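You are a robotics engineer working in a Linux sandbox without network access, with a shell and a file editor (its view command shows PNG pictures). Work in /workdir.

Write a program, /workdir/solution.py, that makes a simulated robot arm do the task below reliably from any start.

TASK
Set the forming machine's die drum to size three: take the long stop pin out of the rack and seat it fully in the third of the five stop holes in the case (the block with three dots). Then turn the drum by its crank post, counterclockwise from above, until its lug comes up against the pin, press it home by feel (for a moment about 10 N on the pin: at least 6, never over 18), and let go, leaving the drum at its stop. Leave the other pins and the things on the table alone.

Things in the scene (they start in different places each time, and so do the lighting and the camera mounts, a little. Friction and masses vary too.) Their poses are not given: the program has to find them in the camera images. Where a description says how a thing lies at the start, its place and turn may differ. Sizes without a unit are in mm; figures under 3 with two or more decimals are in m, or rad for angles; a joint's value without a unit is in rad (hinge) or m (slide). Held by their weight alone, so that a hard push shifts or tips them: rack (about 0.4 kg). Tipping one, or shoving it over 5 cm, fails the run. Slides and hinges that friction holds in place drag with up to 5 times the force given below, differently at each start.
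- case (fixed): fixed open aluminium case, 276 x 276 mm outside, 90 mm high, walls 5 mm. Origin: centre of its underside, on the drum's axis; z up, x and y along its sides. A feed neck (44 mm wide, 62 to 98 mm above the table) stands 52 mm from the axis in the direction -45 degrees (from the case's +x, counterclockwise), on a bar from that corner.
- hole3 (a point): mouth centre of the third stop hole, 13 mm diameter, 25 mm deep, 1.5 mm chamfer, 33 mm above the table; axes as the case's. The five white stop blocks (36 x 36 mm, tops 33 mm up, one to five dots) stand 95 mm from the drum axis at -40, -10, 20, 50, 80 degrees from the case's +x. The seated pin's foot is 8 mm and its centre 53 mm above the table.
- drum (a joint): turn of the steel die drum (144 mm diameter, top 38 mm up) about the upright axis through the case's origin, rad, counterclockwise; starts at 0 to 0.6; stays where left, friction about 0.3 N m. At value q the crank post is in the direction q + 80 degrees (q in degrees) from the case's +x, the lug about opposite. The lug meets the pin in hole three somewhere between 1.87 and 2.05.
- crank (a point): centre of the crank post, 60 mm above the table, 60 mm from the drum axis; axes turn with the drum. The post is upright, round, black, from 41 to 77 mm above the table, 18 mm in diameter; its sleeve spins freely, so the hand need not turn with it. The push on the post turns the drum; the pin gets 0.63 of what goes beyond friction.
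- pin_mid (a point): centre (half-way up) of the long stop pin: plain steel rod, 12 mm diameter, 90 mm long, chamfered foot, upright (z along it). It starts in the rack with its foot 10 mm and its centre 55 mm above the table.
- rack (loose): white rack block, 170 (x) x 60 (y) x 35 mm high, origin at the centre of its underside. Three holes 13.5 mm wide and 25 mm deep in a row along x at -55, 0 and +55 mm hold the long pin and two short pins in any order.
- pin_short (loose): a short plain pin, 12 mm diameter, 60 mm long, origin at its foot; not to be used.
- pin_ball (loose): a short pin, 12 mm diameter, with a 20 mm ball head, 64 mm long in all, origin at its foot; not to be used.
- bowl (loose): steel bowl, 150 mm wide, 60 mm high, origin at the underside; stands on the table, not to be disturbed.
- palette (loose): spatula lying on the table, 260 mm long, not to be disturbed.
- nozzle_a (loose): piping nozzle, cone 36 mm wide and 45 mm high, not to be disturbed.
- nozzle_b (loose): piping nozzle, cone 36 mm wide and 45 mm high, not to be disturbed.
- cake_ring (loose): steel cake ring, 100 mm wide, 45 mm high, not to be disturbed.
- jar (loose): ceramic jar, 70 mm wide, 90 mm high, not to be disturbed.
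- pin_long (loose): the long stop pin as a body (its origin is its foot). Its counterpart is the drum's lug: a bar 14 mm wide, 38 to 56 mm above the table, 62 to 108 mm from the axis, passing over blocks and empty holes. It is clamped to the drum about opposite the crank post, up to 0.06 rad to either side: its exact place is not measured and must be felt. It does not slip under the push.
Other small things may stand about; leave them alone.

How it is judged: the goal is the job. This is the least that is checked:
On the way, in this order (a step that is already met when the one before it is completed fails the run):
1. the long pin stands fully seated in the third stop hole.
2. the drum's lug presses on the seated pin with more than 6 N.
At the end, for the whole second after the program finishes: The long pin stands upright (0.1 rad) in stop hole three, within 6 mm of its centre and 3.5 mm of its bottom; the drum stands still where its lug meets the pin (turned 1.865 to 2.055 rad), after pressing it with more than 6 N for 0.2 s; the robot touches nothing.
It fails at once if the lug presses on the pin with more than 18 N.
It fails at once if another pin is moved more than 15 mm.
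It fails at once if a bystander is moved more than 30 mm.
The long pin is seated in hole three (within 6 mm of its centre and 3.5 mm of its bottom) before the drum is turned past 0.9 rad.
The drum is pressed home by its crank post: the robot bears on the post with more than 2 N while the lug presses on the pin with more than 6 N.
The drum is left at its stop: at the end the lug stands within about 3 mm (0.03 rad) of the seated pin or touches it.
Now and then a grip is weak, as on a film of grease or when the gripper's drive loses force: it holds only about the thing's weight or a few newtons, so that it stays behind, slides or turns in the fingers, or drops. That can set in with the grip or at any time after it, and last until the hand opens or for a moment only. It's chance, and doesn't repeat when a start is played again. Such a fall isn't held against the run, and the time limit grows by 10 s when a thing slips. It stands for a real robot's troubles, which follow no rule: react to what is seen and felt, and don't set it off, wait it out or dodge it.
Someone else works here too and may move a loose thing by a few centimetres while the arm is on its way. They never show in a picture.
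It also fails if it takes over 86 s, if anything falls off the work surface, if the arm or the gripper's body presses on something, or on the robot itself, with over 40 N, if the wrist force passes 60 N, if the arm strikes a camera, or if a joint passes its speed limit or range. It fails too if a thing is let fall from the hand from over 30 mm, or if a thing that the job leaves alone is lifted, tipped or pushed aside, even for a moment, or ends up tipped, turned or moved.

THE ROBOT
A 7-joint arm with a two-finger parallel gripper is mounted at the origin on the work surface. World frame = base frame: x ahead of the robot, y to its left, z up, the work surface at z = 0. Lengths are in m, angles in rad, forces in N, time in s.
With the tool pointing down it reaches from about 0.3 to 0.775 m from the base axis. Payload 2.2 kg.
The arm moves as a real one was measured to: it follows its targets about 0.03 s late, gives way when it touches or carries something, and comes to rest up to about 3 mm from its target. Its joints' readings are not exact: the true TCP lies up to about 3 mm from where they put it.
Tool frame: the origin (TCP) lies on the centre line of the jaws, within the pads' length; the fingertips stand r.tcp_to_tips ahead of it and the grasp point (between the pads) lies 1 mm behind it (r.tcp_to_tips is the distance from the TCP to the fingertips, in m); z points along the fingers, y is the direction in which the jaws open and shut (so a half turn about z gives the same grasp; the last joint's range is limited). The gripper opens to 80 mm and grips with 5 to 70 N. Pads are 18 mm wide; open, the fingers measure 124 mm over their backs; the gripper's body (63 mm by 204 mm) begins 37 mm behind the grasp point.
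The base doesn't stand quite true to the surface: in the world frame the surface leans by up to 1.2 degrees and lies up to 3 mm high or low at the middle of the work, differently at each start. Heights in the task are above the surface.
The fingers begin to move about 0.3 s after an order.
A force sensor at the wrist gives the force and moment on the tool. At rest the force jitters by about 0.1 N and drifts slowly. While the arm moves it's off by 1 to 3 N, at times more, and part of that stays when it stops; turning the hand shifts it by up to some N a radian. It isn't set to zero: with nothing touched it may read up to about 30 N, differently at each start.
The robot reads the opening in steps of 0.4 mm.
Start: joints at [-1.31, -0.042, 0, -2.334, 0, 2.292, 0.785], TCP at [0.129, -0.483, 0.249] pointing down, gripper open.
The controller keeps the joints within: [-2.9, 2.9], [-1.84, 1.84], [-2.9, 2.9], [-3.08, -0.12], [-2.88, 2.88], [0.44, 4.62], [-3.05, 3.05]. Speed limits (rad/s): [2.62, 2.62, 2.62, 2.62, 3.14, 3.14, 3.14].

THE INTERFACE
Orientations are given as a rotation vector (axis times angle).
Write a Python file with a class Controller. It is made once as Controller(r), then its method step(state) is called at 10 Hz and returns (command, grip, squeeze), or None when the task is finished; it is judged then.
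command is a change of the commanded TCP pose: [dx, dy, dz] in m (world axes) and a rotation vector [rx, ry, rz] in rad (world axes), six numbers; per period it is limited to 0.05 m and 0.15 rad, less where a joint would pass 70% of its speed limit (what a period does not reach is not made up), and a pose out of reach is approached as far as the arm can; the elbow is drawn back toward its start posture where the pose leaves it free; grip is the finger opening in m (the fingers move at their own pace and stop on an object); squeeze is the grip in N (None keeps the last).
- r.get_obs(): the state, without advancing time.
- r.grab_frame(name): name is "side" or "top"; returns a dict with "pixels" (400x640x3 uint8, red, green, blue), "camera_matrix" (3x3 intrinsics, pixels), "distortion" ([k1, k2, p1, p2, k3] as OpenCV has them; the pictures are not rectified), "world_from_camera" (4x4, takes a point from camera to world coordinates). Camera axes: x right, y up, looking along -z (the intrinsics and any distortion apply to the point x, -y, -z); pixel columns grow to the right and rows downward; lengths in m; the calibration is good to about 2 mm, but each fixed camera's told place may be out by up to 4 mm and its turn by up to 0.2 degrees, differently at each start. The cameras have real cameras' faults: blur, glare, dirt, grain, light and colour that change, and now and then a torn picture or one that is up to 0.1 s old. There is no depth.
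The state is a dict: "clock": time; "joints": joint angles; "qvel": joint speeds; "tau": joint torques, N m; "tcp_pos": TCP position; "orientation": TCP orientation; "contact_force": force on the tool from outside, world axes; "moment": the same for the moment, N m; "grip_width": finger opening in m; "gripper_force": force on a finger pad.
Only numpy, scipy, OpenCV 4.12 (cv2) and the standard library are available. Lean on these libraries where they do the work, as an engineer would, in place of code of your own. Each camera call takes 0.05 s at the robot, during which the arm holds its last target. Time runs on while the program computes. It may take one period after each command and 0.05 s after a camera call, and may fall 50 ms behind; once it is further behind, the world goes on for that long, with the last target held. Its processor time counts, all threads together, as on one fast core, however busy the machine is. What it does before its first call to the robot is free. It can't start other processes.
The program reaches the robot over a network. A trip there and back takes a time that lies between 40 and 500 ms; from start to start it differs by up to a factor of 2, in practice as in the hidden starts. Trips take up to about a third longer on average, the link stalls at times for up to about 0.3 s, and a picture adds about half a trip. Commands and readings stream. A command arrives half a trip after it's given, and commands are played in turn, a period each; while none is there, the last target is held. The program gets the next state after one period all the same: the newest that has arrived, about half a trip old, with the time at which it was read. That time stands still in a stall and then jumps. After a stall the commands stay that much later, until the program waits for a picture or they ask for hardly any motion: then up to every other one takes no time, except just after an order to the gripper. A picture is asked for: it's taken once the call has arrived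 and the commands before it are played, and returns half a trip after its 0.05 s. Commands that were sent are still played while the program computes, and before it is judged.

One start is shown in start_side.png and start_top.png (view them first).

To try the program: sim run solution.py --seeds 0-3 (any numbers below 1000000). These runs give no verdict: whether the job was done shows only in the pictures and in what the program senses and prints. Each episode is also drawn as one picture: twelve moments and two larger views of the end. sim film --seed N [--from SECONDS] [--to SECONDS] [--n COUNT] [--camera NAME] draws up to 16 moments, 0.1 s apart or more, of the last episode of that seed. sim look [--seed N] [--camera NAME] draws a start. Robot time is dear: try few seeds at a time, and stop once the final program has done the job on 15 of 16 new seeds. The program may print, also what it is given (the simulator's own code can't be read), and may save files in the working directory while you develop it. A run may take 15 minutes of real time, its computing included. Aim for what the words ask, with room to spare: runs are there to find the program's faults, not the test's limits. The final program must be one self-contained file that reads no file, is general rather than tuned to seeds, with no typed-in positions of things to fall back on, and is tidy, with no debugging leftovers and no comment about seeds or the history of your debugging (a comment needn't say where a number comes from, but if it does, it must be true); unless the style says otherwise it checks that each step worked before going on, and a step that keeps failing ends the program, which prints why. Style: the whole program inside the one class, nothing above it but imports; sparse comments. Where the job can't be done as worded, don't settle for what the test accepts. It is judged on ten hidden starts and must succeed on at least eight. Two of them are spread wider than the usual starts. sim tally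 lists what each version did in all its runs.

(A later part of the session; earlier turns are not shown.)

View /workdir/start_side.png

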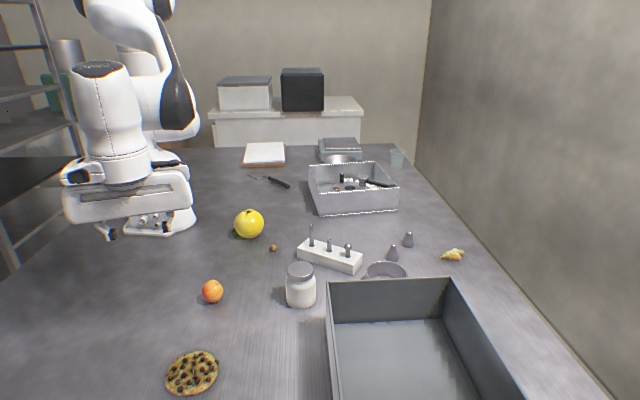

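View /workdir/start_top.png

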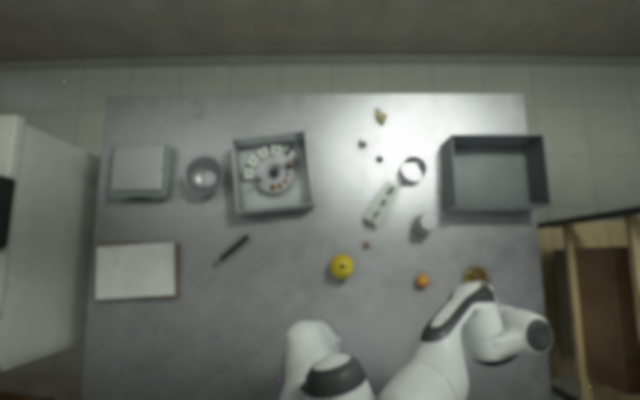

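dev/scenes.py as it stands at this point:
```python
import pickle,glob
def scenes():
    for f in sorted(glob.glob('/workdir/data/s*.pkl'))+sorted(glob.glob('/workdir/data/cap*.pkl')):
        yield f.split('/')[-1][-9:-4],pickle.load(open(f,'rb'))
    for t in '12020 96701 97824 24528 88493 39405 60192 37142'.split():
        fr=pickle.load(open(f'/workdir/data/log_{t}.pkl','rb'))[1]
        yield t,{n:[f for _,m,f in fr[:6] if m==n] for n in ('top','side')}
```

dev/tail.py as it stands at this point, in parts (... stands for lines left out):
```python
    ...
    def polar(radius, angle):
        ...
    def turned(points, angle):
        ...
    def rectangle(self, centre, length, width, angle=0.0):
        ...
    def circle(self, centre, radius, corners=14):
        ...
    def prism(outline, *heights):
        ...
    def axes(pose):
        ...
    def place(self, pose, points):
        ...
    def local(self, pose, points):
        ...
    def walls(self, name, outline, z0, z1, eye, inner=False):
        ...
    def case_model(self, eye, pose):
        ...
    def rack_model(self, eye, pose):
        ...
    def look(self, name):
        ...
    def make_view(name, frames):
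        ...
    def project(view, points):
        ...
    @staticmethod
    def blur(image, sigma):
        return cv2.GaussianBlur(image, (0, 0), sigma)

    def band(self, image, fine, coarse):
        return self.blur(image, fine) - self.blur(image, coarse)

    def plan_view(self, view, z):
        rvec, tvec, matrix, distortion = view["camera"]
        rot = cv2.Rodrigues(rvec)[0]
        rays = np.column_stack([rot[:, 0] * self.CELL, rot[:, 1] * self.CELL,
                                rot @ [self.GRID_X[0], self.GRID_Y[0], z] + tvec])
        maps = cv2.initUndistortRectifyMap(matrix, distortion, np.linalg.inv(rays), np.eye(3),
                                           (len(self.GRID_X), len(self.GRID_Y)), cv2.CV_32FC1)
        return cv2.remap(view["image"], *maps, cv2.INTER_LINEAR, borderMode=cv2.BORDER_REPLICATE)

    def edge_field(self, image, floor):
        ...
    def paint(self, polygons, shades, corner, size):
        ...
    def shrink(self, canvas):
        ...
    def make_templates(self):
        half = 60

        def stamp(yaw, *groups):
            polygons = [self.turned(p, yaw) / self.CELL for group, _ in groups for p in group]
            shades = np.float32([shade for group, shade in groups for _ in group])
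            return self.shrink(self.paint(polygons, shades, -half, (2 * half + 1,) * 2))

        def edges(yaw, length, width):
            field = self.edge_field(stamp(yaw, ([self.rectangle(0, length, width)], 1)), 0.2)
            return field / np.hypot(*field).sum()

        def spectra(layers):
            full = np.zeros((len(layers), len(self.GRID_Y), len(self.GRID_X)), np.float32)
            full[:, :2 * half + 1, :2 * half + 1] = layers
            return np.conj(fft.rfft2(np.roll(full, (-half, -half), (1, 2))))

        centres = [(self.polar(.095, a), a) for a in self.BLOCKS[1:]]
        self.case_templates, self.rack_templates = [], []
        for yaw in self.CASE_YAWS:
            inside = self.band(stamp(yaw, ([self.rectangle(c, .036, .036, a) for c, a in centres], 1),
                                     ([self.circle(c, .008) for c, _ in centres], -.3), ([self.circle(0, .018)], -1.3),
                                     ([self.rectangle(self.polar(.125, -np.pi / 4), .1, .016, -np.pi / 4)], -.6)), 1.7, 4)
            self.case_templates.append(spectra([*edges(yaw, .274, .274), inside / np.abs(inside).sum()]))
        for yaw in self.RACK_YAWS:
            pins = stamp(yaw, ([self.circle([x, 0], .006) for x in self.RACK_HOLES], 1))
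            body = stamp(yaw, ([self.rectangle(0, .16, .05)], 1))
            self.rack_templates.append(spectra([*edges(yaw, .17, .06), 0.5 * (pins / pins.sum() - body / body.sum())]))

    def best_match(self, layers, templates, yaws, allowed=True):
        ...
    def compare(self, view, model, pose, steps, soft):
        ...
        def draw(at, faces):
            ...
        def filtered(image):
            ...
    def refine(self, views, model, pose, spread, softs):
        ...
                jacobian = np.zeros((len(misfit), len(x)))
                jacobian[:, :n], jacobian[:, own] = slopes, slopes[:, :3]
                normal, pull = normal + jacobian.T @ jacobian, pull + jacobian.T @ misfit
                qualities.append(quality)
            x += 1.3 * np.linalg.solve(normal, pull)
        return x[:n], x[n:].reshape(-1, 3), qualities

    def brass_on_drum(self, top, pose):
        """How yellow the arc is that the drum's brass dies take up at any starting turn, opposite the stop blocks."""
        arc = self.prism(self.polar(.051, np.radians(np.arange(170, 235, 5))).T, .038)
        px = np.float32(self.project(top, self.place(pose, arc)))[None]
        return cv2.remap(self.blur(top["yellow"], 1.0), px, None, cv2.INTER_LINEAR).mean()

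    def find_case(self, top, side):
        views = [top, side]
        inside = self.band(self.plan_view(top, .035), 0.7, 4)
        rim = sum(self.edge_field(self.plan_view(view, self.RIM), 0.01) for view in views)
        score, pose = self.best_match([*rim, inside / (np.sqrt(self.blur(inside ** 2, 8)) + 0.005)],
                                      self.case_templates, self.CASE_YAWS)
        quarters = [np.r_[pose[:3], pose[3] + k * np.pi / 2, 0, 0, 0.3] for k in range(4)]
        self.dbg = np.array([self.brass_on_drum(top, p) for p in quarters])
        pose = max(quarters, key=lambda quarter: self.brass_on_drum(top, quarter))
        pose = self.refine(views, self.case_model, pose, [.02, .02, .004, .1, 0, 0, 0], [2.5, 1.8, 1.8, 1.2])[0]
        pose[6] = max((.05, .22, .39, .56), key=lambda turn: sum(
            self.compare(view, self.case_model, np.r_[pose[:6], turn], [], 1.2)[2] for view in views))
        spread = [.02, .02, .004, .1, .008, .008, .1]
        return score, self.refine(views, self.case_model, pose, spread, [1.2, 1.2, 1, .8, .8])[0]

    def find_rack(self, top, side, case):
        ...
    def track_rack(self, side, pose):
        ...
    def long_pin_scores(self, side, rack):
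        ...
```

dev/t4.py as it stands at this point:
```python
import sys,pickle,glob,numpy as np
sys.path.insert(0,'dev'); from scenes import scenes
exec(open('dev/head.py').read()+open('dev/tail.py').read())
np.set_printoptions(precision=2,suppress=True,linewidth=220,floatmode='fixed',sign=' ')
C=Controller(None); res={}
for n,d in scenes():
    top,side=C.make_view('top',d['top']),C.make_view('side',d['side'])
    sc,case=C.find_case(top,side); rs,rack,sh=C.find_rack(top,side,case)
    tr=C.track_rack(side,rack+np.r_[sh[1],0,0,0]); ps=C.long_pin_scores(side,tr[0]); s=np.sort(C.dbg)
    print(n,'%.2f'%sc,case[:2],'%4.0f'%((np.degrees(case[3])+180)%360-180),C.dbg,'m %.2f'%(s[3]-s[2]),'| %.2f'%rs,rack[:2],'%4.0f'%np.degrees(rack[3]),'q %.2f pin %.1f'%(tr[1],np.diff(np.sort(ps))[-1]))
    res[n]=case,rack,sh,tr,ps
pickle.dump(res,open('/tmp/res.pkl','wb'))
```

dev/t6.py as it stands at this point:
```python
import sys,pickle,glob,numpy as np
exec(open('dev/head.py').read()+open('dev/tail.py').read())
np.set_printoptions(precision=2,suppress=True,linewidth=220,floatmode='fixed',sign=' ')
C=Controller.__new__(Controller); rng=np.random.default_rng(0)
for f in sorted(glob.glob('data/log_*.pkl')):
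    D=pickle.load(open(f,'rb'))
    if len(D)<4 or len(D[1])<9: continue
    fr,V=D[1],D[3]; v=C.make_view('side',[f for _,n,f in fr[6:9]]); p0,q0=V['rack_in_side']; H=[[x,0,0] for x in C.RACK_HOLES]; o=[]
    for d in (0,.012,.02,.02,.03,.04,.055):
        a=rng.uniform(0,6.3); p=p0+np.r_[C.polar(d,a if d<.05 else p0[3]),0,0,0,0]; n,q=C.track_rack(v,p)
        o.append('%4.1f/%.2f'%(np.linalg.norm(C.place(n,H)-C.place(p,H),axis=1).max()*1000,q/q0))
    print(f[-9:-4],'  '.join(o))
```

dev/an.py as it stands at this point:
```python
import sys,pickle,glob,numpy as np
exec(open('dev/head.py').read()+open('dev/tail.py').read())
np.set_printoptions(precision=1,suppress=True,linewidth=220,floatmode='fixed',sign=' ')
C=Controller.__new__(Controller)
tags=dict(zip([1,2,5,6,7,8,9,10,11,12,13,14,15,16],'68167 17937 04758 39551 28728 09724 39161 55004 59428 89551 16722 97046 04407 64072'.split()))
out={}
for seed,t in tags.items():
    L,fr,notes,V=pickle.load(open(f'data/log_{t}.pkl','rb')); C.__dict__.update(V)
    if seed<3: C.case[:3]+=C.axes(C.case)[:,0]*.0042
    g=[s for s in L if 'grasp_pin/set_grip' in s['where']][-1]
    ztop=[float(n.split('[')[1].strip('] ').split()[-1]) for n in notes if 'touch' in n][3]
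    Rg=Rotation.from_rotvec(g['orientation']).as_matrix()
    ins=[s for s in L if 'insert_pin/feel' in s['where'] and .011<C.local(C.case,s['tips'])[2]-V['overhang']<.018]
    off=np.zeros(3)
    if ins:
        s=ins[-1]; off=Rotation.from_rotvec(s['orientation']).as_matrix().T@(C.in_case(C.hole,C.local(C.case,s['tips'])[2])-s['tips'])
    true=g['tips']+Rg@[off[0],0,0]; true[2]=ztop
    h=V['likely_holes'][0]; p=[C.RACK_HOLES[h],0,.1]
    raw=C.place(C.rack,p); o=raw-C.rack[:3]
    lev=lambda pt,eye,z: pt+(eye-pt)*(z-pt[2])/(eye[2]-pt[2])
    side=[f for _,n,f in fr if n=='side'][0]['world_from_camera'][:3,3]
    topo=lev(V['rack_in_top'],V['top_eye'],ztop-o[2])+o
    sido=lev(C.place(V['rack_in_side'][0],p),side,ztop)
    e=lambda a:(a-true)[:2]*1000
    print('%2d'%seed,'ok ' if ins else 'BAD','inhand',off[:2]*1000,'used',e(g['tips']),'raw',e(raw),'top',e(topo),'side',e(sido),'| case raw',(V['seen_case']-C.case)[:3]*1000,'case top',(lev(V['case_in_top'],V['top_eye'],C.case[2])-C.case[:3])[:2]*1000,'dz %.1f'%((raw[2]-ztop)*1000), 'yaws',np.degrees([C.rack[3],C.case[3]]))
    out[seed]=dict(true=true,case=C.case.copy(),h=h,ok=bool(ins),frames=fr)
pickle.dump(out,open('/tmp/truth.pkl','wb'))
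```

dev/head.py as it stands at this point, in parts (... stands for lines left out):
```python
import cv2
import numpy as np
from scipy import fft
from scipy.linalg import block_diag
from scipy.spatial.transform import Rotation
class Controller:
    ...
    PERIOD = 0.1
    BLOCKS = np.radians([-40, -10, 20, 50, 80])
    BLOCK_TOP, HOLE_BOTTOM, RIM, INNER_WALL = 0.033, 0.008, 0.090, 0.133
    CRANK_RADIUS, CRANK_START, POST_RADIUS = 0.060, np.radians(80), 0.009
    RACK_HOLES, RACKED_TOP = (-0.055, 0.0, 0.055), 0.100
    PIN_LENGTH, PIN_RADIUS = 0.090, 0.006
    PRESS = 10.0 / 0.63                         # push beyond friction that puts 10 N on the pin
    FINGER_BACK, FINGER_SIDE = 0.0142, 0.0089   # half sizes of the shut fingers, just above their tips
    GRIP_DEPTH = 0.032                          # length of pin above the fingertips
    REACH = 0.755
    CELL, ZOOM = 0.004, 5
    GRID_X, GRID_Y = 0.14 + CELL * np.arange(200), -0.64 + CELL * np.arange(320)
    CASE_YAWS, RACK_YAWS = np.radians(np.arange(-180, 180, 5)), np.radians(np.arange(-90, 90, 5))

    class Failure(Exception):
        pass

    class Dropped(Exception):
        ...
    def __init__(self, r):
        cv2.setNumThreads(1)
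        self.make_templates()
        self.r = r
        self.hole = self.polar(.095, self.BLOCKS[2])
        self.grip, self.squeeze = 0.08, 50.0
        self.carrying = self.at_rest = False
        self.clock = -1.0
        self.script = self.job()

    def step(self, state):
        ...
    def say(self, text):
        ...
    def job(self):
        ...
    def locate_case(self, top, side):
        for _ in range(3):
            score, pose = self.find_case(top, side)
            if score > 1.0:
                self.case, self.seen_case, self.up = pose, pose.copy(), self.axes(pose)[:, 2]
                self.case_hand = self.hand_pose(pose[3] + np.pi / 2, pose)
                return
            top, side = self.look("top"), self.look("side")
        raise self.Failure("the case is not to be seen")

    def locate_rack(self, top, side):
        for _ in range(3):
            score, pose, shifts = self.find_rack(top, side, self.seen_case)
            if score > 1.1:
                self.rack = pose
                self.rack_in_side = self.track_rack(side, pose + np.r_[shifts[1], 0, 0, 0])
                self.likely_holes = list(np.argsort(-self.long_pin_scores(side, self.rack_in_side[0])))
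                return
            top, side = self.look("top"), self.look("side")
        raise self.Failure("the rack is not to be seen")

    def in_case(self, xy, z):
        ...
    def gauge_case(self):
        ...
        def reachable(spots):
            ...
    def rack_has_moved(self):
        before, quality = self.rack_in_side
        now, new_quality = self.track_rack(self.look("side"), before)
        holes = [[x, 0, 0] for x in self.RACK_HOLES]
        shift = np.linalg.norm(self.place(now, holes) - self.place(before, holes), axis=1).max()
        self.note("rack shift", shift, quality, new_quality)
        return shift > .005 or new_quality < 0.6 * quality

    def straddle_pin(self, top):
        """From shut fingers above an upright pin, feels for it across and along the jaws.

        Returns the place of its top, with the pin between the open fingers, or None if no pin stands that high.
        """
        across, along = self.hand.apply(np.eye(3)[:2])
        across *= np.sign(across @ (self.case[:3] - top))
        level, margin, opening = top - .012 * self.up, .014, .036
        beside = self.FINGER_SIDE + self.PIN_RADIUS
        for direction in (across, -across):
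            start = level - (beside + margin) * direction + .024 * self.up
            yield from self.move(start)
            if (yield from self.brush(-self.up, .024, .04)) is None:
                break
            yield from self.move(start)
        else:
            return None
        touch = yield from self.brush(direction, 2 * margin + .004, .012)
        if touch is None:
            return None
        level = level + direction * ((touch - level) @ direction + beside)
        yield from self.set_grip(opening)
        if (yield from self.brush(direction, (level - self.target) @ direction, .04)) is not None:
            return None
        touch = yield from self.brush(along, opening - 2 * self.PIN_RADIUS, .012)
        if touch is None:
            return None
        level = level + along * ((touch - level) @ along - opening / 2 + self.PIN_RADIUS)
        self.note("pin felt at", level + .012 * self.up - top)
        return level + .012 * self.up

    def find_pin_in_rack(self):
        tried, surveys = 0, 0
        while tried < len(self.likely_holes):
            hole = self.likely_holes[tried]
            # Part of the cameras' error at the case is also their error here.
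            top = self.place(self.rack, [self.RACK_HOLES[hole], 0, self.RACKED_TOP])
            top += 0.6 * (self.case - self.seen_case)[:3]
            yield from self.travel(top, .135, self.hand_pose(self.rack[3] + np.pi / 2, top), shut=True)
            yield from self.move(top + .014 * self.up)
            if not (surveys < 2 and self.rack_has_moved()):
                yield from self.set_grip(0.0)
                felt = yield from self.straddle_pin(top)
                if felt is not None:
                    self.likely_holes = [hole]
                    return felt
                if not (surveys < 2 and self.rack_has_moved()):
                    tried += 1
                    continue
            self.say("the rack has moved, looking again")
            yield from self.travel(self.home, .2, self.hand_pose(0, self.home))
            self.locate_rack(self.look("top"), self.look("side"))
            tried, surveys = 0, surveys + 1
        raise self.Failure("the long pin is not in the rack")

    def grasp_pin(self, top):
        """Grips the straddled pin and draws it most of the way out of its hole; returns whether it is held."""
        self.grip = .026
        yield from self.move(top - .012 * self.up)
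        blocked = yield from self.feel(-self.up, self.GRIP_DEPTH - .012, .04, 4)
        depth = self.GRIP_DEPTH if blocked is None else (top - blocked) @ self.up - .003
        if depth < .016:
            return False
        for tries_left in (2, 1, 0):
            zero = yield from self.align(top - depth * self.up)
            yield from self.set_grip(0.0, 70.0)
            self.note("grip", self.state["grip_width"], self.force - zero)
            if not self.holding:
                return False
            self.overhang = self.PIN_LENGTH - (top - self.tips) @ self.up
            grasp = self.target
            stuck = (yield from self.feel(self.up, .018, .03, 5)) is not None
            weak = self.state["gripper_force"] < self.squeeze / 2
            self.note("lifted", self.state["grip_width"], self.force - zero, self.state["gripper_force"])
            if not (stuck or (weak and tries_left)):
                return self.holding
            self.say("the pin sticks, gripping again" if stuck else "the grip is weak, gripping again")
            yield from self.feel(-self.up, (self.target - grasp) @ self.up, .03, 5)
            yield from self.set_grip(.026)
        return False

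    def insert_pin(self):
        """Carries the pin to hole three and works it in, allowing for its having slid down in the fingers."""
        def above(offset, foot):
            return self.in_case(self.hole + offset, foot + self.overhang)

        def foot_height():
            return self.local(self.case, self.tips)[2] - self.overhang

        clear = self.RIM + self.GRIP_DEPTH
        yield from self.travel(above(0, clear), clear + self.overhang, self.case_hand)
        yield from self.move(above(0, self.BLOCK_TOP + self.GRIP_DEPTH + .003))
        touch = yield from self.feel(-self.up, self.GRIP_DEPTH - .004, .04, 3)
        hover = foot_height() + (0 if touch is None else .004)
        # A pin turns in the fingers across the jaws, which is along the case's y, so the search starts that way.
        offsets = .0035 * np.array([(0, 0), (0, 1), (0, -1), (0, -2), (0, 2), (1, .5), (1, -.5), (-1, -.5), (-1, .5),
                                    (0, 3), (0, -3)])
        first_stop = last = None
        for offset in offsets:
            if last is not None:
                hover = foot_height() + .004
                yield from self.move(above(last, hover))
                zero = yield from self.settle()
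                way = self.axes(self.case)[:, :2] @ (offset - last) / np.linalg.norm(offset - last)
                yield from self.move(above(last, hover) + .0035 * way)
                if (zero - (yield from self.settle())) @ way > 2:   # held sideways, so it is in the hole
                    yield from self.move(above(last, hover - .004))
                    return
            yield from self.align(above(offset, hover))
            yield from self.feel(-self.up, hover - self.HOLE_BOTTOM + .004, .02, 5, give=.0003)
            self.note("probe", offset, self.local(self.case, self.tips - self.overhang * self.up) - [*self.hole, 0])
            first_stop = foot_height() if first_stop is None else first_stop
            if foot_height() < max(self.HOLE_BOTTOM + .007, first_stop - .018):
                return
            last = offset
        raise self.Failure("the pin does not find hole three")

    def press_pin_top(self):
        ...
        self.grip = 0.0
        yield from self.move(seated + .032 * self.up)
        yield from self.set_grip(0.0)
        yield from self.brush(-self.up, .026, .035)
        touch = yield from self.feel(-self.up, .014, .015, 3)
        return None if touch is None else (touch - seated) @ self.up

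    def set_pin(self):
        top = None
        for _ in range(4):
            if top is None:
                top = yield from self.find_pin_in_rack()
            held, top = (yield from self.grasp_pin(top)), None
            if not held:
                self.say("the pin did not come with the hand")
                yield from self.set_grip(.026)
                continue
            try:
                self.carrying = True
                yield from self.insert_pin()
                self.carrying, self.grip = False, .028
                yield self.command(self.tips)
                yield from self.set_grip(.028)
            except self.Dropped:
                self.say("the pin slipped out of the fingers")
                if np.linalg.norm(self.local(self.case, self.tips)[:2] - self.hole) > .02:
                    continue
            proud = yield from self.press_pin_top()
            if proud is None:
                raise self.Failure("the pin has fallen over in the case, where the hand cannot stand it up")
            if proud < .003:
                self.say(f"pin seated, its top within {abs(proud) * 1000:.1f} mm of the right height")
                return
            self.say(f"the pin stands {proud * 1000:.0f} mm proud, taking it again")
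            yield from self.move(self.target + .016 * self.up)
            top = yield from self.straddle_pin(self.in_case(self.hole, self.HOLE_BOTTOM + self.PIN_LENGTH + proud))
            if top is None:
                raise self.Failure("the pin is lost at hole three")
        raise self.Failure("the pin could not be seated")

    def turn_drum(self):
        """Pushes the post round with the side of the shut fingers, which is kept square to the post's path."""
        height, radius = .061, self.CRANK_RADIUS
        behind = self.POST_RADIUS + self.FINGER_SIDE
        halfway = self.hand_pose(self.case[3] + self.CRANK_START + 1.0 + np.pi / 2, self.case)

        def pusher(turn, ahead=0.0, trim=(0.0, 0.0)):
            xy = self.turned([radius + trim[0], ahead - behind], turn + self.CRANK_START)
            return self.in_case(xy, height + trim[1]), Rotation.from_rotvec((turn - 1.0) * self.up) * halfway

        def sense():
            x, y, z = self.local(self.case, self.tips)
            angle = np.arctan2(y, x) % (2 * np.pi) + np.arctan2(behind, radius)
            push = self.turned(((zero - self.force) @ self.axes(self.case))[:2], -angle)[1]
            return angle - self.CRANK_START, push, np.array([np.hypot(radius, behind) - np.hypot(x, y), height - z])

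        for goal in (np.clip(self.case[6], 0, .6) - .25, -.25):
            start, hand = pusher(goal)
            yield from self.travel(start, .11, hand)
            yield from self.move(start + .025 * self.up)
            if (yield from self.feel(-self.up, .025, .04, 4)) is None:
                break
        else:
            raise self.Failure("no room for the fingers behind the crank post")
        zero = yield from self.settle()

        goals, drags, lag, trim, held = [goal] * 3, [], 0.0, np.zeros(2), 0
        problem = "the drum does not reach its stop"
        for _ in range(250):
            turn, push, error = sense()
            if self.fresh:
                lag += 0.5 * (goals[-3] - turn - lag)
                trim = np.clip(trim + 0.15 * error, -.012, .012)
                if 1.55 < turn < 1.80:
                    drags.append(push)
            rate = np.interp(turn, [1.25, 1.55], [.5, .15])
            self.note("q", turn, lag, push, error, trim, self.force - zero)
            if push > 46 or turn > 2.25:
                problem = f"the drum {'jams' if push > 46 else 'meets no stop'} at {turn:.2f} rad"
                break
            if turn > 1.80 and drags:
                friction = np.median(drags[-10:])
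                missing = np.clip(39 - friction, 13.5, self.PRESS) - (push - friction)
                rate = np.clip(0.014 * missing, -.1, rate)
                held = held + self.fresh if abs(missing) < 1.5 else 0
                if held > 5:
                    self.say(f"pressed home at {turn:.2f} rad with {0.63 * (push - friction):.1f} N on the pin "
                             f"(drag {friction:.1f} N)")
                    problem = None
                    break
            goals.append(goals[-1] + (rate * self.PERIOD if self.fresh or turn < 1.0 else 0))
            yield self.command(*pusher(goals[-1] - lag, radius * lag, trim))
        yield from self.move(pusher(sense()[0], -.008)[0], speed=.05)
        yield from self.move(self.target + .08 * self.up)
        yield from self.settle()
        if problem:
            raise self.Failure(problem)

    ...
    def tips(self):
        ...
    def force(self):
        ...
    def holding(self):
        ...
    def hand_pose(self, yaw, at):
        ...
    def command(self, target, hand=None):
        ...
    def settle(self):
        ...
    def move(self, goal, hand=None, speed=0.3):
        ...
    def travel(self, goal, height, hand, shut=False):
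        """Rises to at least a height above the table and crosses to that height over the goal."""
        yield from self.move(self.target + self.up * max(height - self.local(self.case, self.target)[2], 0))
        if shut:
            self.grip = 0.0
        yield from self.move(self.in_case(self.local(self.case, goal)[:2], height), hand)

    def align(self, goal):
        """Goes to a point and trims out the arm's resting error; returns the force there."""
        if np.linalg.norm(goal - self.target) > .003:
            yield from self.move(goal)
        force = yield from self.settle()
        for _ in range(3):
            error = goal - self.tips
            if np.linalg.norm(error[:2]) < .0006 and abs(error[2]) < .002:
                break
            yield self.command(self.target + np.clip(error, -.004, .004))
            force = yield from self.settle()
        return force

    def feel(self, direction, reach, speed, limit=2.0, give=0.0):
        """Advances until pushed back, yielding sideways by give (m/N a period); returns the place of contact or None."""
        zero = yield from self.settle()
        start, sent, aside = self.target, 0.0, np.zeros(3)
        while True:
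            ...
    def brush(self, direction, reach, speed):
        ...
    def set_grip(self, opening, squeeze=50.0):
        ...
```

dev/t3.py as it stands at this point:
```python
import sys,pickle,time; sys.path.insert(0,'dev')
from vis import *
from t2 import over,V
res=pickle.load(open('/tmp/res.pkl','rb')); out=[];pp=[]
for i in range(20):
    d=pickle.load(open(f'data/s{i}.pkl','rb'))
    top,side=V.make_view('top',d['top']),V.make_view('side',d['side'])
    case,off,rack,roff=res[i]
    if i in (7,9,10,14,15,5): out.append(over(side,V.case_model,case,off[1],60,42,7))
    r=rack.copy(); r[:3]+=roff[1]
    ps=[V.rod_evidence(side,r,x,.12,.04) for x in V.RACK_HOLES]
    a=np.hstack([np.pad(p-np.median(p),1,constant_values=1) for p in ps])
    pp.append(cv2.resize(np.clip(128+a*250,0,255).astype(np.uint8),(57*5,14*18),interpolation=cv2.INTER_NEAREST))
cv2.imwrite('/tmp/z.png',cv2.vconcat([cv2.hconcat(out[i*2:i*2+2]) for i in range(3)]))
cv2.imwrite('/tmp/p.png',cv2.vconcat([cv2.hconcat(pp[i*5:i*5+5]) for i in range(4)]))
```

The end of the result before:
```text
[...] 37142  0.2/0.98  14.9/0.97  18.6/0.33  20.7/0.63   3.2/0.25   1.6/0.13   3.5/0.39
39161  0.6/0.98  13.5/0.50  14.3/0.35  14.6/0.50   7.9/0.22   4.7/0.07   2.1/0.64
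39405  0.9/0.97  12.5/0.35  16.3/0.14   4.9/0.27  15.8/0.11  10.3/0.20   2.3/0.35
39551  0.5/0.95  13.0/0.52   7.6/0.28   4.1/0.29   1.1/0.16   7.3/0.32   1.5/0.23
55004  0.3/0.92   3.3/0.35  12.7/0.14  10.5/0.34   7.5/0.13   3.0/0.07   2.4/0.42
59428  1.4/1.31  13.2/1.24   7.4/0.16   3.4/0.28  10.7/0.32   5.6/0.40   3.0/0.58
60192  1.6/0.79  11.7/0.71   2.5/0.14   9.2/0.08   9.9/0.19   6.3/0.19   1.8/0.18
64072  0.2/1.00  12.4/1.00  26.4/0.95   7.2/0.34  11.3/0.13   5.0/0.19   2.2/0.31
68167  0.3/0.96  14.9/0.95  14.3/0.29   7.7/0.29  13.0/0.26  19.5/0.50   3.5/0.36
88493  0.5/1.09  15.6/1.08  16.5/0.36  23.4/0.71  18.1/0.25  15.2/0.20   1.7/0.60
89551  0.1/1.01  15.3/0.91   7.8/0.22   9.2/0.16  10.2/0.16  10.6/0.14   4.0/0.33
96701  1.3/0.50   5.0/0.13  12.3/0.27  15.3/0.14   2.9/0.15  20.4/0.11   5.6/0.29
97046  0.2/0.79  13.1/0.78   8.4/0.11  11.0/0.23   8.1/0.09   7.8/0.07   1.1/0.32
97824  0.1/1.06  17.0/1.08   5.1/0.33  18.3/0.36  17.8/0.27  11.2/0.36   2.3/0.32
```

```bash
cd /workdir; python3 - <<'E'
t=open('/workdir/dev/tail.py').read()
a=t.index("        arc = self.prism(self.polar(.051"); b=t.index("    def find_case")
t=t[:a]+'''        arcs = [self.prism(self.polar(radius, np.radians(np.arange(175, 235, 5))).T, .038)
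                for radius in np.linspace(.039, .063, 7)]
        px = np.float32(self.project(top, self.place(pose, arcs)))
        return cv2.remap(self.band(top["yellow"], 1.0, 5), px, None, cv2.INTER_LINEAR).max(0).mean()

'''+t[b:]
open('/workdir/dev/tail.py','w').write(t)
E
OMP_NUM_THREADS=1 python3 dev/t4.py | awk '{for(i=1;i<=NF;i++) if($i=="m") print $(i+1), $0}' | sort -n | head -5; python3 - <<'E'
import sys,pickle,glob,numpy as np
print(np.sort([(np.degrees(v[0][3])+180)%360-180 for v in pickle.load(open('/tmp/res.pkl','rb')).values()])[[0,-1]])
exec(open('dev/head.py').read()+open('dev/tail.py').read())
C=Controller.__new__(Controller); E=[]
for f in sorted(glob.glob('data/log_*.pkl')):
    D=pickle.load(open(f,'rb'))
    if len(D)<4 or len(D[1])<9 or '97824' in f or '59428' in f: continue
    L,fr,notes,V=D; C.__dict__.update(V)
    g=[s for s in L if 'grasp_pin/set_grip' in s['where']][-1]; e=[s for s in L if 'insert_pin' in s['where']][-1]
    ztop=g['tips'][2]+.09-(C.local(C.case,e['tips'])[2]-.007)
    raw=C.place(C.rack,[C.RACK_HOLES[V['likely_holes'][0]],0,.1]); d=(C.case-C.seen_case)[2]
    pl=C.place(C.case,[*C.local(C.case,raw)[:2],.1])[2]
    E.append(np.array([raw[2],raw[2]+.6*d,raw[2]+d,pl,(pl+raw[2]+.6*d)/2])-ztop)
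E=np.array(E)*1000; np.set_printoptions(precision=1,suppress=True); print(E.T,E.mean(0),E.std(0))
E
```

```text
0.02 11959 1.82 [ 0.47  0.15]   11 [ 0.02  0.01 -0.00  0.00] m 0.02 | 2.24 [ 0.54 -0.17]  -31 q 0.36 pin 1.9
0.03 12563 1.83 [ 0.60  0.05]   11 [ 0.04  0.00  0.01  0.01] m 0.03 | 1.95 [ 0.57 -0.23]  -16 q 0.52 pin 2.4
0.04 10852 1.80 [ 0.55  0.11]  -37 [ 0.06  0.01  0.00  0.01] m 0.04 | 2.82 [ 0.49 -0.32]   11 q 0.57 pin 2.5
0.04 12599 1.62 [ 0.57  0.05]   -3 [ 0.04 -0.00 -0.00 -0.00] m 0.04 | 1.99 [ 0.56 -0.19]  -32 q 0.46 pin 2.5
0.04 96701 1.67 [ 0.45  0.07]   15 [ 0.07  0.00  0.00  0.03] m 0.04 | 2.01 [ 0.63 -0.15]   22 q 0.55 pin 1.9
[-36.60079309  37.18129143]
[[-2.6 -0.5  2.2  2.2 -0.8  1.8  1.   0.6  5.3  5.5 -0.6  2.5  5.5  5.2
   0.1  2.2 -6.4 -7.5 -0.4  0.7  0.4]
 [ 0.8 -0.9  3.1  1.7  1.4  2.3  1.   1.3  4.3  6.8  0.9  0.3  4.   1.8
  -2.1  1.4 -4.  -2.1 -1.5  0.2 -1.7]
 [ 3.1 -1.1  3.7  1.4  2.9  2.7  1.   1.8  3.6  7.7  2.  -1.1  3.  -0.6
  -3.6  0.8 -2.3  1.5 -2.2 -0.2 -3.1]
 [ 2.6  4.   5.   6.3  2.   4.6  0.4  4.4  6.8 15.2  1.4  0.6  5.6  1.2
  -4.7  1.4 -0.   3.3  4.2  6.1  2.3]
 [ 1.7  1.6  4.1  4.   1.7  3.5  0.7  2.8  5.5 11.   1.2  0.5  4.8  1.5
  -3.4  1.4 -2.   0.6  1.4  3.1  0.3]] [0.8 0.9 1.  3.5 2.2] [3.3 2.4 2.7 3.7 2.8]
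```

```bash
cd /workdir; python3 - <<'E'
t=open('/workdir/dev/tail.py').read()
t=t.replace("def brass_on_drum(self, top, pose)","def brass_on_drum(self, view, pose)").replace("self.project(top, self.place(pose, arcs))","self.project(view, self.place(pose, arcs))").replace('self.band(top["yellow"]','self.band(view["yellow"]')
t=t.replace("np.array([self.brass_on_drum(top, p) for p in quarters])","np.array([sum(self.brass_on_drum(v, p) for v in views) for p in quarters])")
t=t.replace("key=lambda quarter: self.brass_on_drum(top, quarter))","key=lambda quarter: sum(self.brass_on_drum(view, quarter) for view in views))")
open('/workdir/dev/tail.py','w').write(t)
E
OMP_NUM_THREADS=1 python3 dev/t4.py | awk '{for(i=1;i<=NF;i++) if($i=="m") print $(i+1), $0}' | sort -n | head -6; python3 - <<'E'
import pickle,numpy as np,sys,cv2
print(np.sort([(np.degrees(v[0][3])+180)%360-180 for v in pickle.load(open('/tmp/res.pkl','rb')).values()])[[0,-1]])
sys.path.insert(0,'dev'); from scenes import scenes
exec(open('dev/head.py').read()+open('dev/tail.py').read())
C=Controller.__new__(Controller); res=pickle.load(open('/tmp/res.pkl','rb')); ims=[]
for n,d in list(scenes())[20:]:
    v=C.make_view('side',d['side']); case,rack,sh,tr,ps=res[n]
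    c=np.round(C.project(v,rack[:3]+[0,0,.05])).astype(int)-[45,32]; Z=2.6
    im=cv2.normalize(np.exp(v['image'][c[1]:c[1]+64,c[0]:c[0]+90]),None,0,255,cv2.NORM_MINMAX).astype(np.uint8)
    im=cv2.cvtColor(cv2.resize(im,None,fx=Z,fy=Z,interpolation=cv2.INTER_CUBIC),cv2.COLOR_GRAY2BGR)
    p=C.project(v,C.place(tr[0],[C.RACK_HOLES[ps.argmax()],0,.1])); cv2.circle(im,tuple(((p-c+.5)*Z).astype(int).tolist()),11,(0,0,255),1); ims.append(im)
cv2.imwrite('/tmp/z.png',cv2.vconcat([cv2.hconcat(ims[i:i+8]) for i in range(0,48,8)]))
E
```

View /tmp/z.png

```text
0.03 11959 1.82 [ 0.47  0.15]   11 [ 0.05  0.00  0.02  0.03] m 0.03 | 2.24 [ 0.54 -0.17]  -31 q 0.36 pin 1.9
0.03 _7409 1.47 [ 0.58  0.10]   14 [ 0.00  0.01  0.08  0.11] m 0.03 | 2.34 [ 0.48 -0.24]   -5 q 0.57 pin 4.8
0.05 s1 1.82 [ 0.57  0.19]  -26 [ 0.08  0.00  0.03 -0.01] m 0.05 | 2.39 [ 0.60 -0.10]   -7 q 0.49 pin 3.4
0.06 10074 1.96 [ 0.55  0.24]  -22 [ 0.09  0.00  0.03  0.01] m 0.06 | 1.59 [ 0.43 -0.31]   22 q 0.45 pin 5.8
0.07 s7 1.67 [ 0.53  0.22]    7 [ 0.13  0.01  0.02  0.06] m 0.07 | 2.15 [ 0.56 -0.19]    1 q 0.47 pin 4.2
0.08 s13 1.82 [ 0.58  0.11]   -5 [ 0.12  0.03  0.05  0.01] m 0.08 | 2.07 [ 0.47 -0.18]    4 q 0.46 pin 4.4
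[-36.60079309  37.18129143]
```

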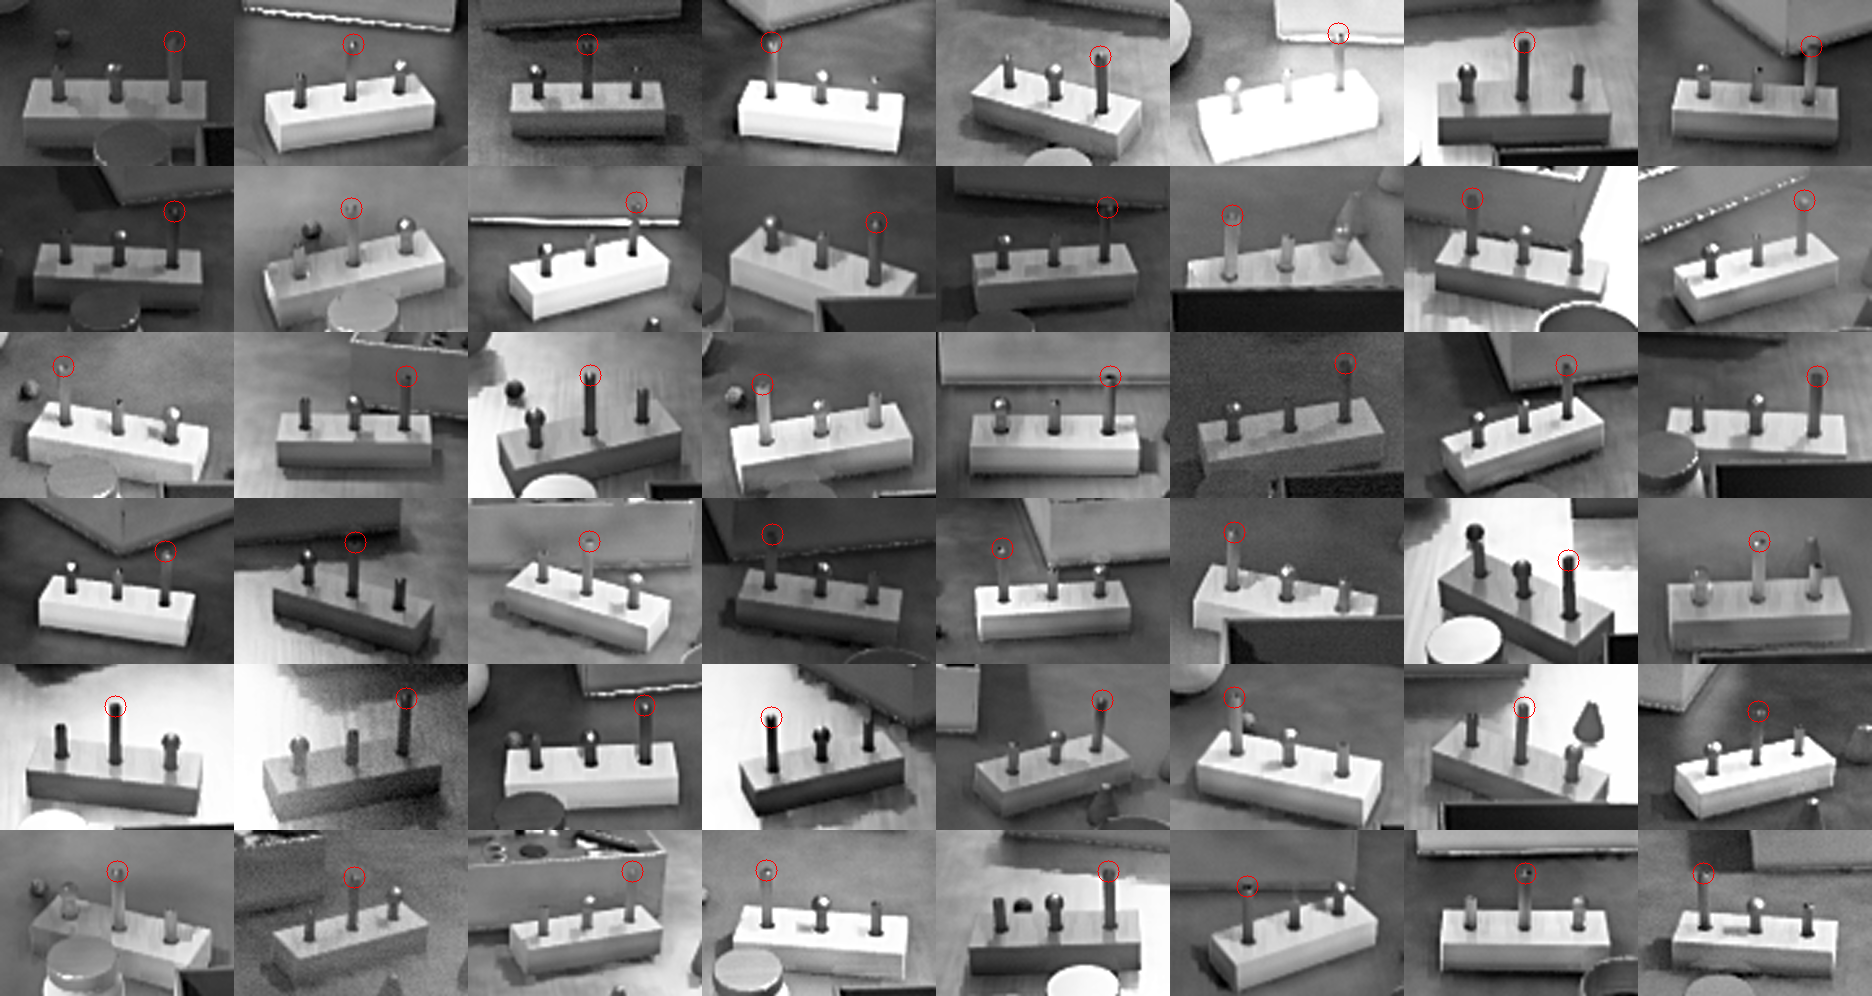

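```bash
cd /workdir; python3 - <<'E'
t=open('/workdir/dev/tail.py').read()
a=t.index("    def brass_on_drum"); b=t.index("    def find_case"); t=t[:a]+t[b:]
a=t.index("    def find_case"); b=t.index("        pose[6] = max")
t=t[:a]+'''    def find_case(self, top, side):
        views = [top, side]
        rim = sum(self.edge_field(self.plan_view(view, self.RIM), 0.01) for view in views)
        inside = self.band(self.plan_view(top, .035), 0.7, 4)
        inside /= np.sqrt(self.blur(inside ** 2, 8)) + 0.005
        brass = np.tanh(self.band(self.plan_view(top, .038, "yellow"), 1.0, 6) / 0.05)
        self.dbg = [*rim, inside, brass]
        score, pose = self.best_match([*rim, inside, brass], self.case_templates, self.CASE_YAWS)
        self.coarse = pose.copy()
        pose = self.refine(views, self.case_model, np.r_[pose, 0.3], [.02, .02, .004, .1, 0, 0, 0], [2.5, 1.8, 1.8, 1.2])[0]
'''+t[b:]
t=t.replace("def plan_view(self, view, z):",'def plan_view(self, view, z, layer="image"):').replace('cv2.remap(view["image"], *maps','cv2.remap(view[layer], *maps')
a=t.index("        centres = ["); b=t.index("        for yaw in self.RACK_YAWS")
t=t[:a]+'''        blocks = [self.rectangle(self.polar(.095, a), .036, .036, a) for a in self.BLOCKS[1:]]
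        holes = [self.circle(self.polar(.095, a), .008) for a in self.BLOCKS[1:]]
        hub, bar = self.circle(0, .018), self.rectangle(self.polar(.125, -np.pi / 4), .1, .016, -np.pi / 4)
        # The drum's brass dies lie on this arc at any starting turn, which tells the square case's sides apart.
        dies = [self.circle(self.polar(.051, a), .008) for a in np.radians(np.arange(165, 240, 5))]
        self.case_templates, self.rack_templates = [], []
        for yaw in self.CASE_YAWS:
            inside = self.band(stamp(yaw, (blocks, 1), (holes, -.3), ([hub], -1.3), ([bar], -.6)), 1.7, 4)
            brass = stamp(yaw, (dies, 1))
            self.case_templates.append(spectra([*edges(yaw, .274, .274), inside / np.abs(inside).sum(),
                                                1.5 * brass / brass.sum()]))
'''+t[b:]
open('/workdir/dev/tail.py','w').write(t)
E
cat > dev/t7.py <<'E'
import sys,pickle,glob,numpy as np
sys.path.insert(0,'dev'); from scenes import scenes
exec(open('dev/head.py').read()+open('dev/tail.py').read())
C=Controller(None); res=pickle.load(open('/tmp/res.pkl','rb')); out=[]
for n,d in scenes():
    top,side=C.make_view('top',d['top']),C.make_view('side',d['side'])
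    sc,case=C.find_case(top,side)
    k=np.flatnonzero(np.cos(C.CASE_YAWS-res[n][0][3])<np.cos(.3))
    o=C.best_match(C.dbg,[C.case_templates[i] for i in k],C.CASE_YAWS[k])[0]
    out.append((round(sc-o,2),round(sc,2),n,np.round((case-res[n][0])[:3]*1000,1),round(np.degrees(np.sin(case[3]-res[n][0][3])),1),np.round((case-C.coarse.tolist().__add__([0]))[:2]*1000)))
for o in sorted(out,key=lambda o:o[0])[:8]: print(*o)
print('min score',min(o[1] for o in out))
for o in sorted(out,key=lambda o:-np.abs(o[3]).max())[:6]: print(*o)
E
OMP_NUM_THREADS=1 python3 dev/t7.py
```

```text
0.41 2.35 _7409 [ 0. -0. -0.] 0.0 [-1. -9.]
0.66 2.51 12599 [0. 0. 0.] 0.0 [-6. -4.]
0.68 2.67 12563 [-0.1 -0.1  0.3] 0.1 [-1. -5.]
0.69 2.5 11959 [0. 0. 0.] 0.0 [-2.  3.]
0.73 3.09 s13 [ 0.3  1.  -1.6] 0.2 [-1. -0.]
0.82 2.94 s18 [0. 0. 0.] 0.0 [-1. -4.]
0.82 3.08 14187 [0.4 0.2 0. ] 0.0 [ -6. -10.]
0.85 2.87 14538 [-0.2 -0.3  0.1] 0.0 [-2. -1.]
min score 2.35
0.95 2.93 _6463 [ 4.3 -1.5 -1.6] 0.5 [-6. -4.]
0.73 3.09 s13 [ 0.3  1.  -1.6] 0.2 [-1. -0.]
1.11 3.18 10544 [-0.4 -1.2  0.3] 0.1 [2. 1.]
0.94 3.21 97824 [ 0.1  1.2 -0.6] -0.0 [  0. -10.]
1.0 3.01 10852 [ 0.4  0.8 -0.6] -0.1 [ 0. -0.]
0.97 3.11 _9698 [ 0.  -0.7  0.4] -0.0 [ 1. -4.]
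```

```bash
cd /workdir; python3 - <<'E'
s=open('dev/head.py').read()+open('dev/tail.py').read()
s=''.join(l for l in s.splitlines(True) if 'self.note(' not in l and 'self.dbg' not in l and 'self.coarse' not in l)
def rep(a,b):
    global s
    assert s.count(a)==1,(a,s.count(a))
    s=s.replace(a,b)
def between(a,b,new):
    global s
    i=s.index(a); j=s.index(b,i); s=s[:i]+new+s[j:]
rep("if score > 1.0:","if score > 1.6:")
rep("zero = yield from self.align(top - depth * self.up)","yield from self.align(top - depth * self.up)")
rep("        self.clock = -1.0\n","        self.clock, self.surveys = -1.0, 0\n")
rep("    REACH = 0.755\n","    FEEL_DEPTH = 0.014                          # the same while feeling for it, clear of the short pins\n    REACH = 0.755\n")
rep("level, margin, opening = top - .012 * self.up, .014, .036","level, margin, opening = top - self.FEEL_DEPTH * self.up, .014, .036")
rep("+ .024 * self.up\n","+ .026 * self.up\n"); rep("self.brush(-self.up, .024, .04)","self.brush(-self.up, .026, .04)")
rep("return level + .012 * self.up","return level + self.FEEL_DEPTH * self.up")
rep("yield from self.move(top - .012 * self.up)","yield from self.move(top - self.FEEL_DEPTH * self.up)")
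rep("self.GRIP_DEPTH - .012, .04, 4)","self.GRIP_DEPTH - self.FEEL_DEPTH, .04, 4)")
rep("        tried, surveys = 0, 0\n","        tried = 0\n")
rep("""            if not (surveys < 2 and self.rack_has_moved()):
                yield""","""            if self.surveys > 0 or not self.rack_has_moved():
                yield""")
rep("if not (surveys < 2 and self.rack_has_moved()):","if self.surveys > 1 or not self.rack_has_moved():")
rep("tried, surveys = 0, surveys + 1","tried, self.surveys = 0, self.surveys + 1")
rep("the rack has moved, looking again","the rack seems to have moved, looking again")
between("    def set_pin","    def turn_drum",'''    def set_pin(self):
        top = None
        for _ in range(4):
            if top is None:
                top = yield from self.find_pin_in_rack()
            source, top = top, None
            if not (yield from self.grasp_pin(source)):
                self.say("the pin did not come with the hand")
                yield from self.set_grip(.026)
                continue
            try:
                self.carrying = True
                yield from self.insert_pin()
                self.carrying, self.grip = False, .028
                yield self.command(self.tips)
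                yield from self.set_grip(.028)
            except self.Dropped:
                self.say("the pin slipped out of the fingers")
                if np.linalg.norm(self.local(self.case, self.tips)[:2] - self.hole) > .02:
                    if np.linalg.norm((self.tips - source)[:2]) > .02:
                        raise self.Failure("the pin fell on the way, and this program cannot stand a fallen pin up")
                    continue
            proud = yield from self.press_pin_top()
            if proud is None or proud < -.003:
                raise self.Failure("the pin is not standing in hole three")
            if proud < .003:
                self.say(f"pin seated, its top within {abs(proud) * 1000:.1f} mm of the right height")
                return
            self.say(f"the pin stands {proud * 1000:.0f} mm proud, taking it again")
            yield from self.move(self.target + .016 * self.up)
            top = yield from self.straddle_pin(self.in_case(self.hole, self.HOLE_BOTTOM + self.PIN_LENGTH + proud))
            if top is None:
                raise self.Failure("the pin is lost at hole three")
        raise self.Failure("the pin could not be seated")

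''')
between("        for goal in (np.clip","        zero = yield from self.settle()\n\n        goals",'''        behind_any_start = -.2
        start, hand = pusher(behind_any_start)
        yield from self.travel(start, .11, hand)
        yield from self.move(start + .025 * self.up)
        if (yield from self.feel(-self.up, .025, .04, 4)) is not None:
            raise self.Failure("no room for the fingers behind the crank post")
''')
rep("        goals, drags, lag, trim, held = [goal] * 3, [], 0.0, np.zeros(2), 0\n","""        # The arm gives way, so its target runs ahead along the tangent by the lag; trim holds radius and height.
        goals, drags, lag, trim, held = [behind_any_start] * 3, [], 0.0, np.zeros(2), 0
""")
rep("""                friction = np.median(drags[-10:])
                missing = np.clip(39 - friction, 13.5, self.PRESS) - (push - friction)
""","""                friction = np.median(drags[-10:])
                wanted = np.clip(39 - friction, 13.5, self.PRESS)   # a little less where the drum is very stiff
                missing = wanted - (push - friction)
""")
between("    def align","    def feel",'''    def align(self, goal):
        """Goes to a point and trims out the arm's resting error."""
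        if np.linalg.norm(goal - self.target) > .003:
            yield from self.move(goal)
        yield from self.settle()
        for _ in range(3):
            error = goal - self.tips
            if np.linalg.norm(error[:2]) < .0006 and abs(error[2]) < .002:
                return
            yield self.command(self.target + np.clip(error, -.004, .004))
            yield from self.settle()

''')
open('solution.py','w').write(s)
E
sed -i '/def note/,/print(.   ., self._notes/d' dev/logger.py
cat > dev/inject.py <<'E'

_B2 = Controller
class Controller(_B2):
    n = 0
    def locate_rack(self, top, side):
        super().locate_rack(top, side)
        if self.surveys == 0 and not getattr(self, 'once', 0):
            self.once = 1
            if MODE == 'A':
                self.rack[:2] += [.015, .022]; self.rack_in_side[0][:2] += [.015, .022]
            if MODE == 'B':
                self.likely_holes[:2] = self.likely_holes[1::-1]
    def grasp_pin(self, top):
        ok = yield from super().grasp_pin(top)
        self.n += 1
        if MODE == 'A':      # let the pin slide down to the rack's floor, 18 mm in the fingers
            self.grip = .0135
            for _ in range(9): yield np.zeros(6)
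            yield from self.set_grip(0., 70.)
        if MODE == 'B' and self.n == 1:   # the pin stays behind
            self.grip = .0135
            for _ in range(6): yield np.zeros(6)
            yield from self.move(self.target + .022 * self.up)
            self.grip = 0.
        return ok
    def insert_pin(self):
        if MODE == 'C' and self.n == 1:   # left standing on the block
            p = lambda z: self.in_case(self.hole + [-.003, .0125], z + self.overhang)
            yield from self.travel(p(.12), .12 + self.overhang, self.case_hand)
            yield from self.move(p(.045)); yield from self.feel(-self.up, .02, .015, 2)
            return
        yield from super().insert_pin()
E
for m in A B C; do (cat solution.py dev/logger.py; echo "MODE='$m'"; cat dev/inject.py) > dev/inj_$m.py; python3 -m py_compile dev/inj_$m.py || exit; done
sim run dev/inj_A.py --seeds 22 | grep -v -e printed;  sim run dev/inj_B.py --seeds 30 | grep -v printed; sim run dev/inj_C.py --seeds 31 | grep -v printed
```

```text
seed 22: ran (83.68 s, 0.3 s of it while the program computed)
  peaks (forces smoothed over 0.04 s; joint_speed as a share of its limit): {'wrist_N': 29.67, 'joint_speed': 0.47}
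     16.0 s  case gauged, [ 2.6 10.6 -5.4] mm from where it was seen
     18.1 s  the rack seems to have moved, looking again
     67.2 s  pin seated, its top within 0.3 mm of the right height
     80.6 s  pressed home at 1.93 rad with 9.5 N on the pin (drag 14.0 N)
    log 97824
seed 22 drawn, picture: /workdir/pics/film_91_22.png
1 run
seed 30: ran (75.97 s, 0.57 s of it while the program computed)
  peaks (forces smoothed over 0.04 s; joint_speed as a share of its limit): {'wrist_N': 32.51, 'joint_speed': 0.48}
     14.2 s  case gauged, [1.5 4.4 0.7] mm from where it was seen
     33.5 s  the pin slipped out of the fingers
     59.2 s  pin seated, its top within 0.2 mm of the right height
     72.9 s  pressed home at 1.95 rad with 9.5 N on the pin (drag 16.3 N)
    log 06769
seed 30 drawn, picture: /workdir/pics/film_92_30.png
1 run
seed 31: ran (73.62 s, 0.46 s of it while the program computed)
  peaks (forces smoothed over 0.04 s; joint_speed as a share of its limit): {'wrist_N': 24.94, 'joint_speed': 0.41}
     14.9 s  case gauged, [-6.1  1.3  4.8] mm from where it was seen
     37.6 s  the pin stands 24 mm proud, taking it again
     56.0 s  pin seated, its top within 0.9 mm of the right height
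     70.3 s  pressed home at 2.09 rad with 9.6 N on the pin (drag 7.6 N)
    log 96874
seed 31 drawn, picture: /workdir/pics/film_93_31.png
1 run
```

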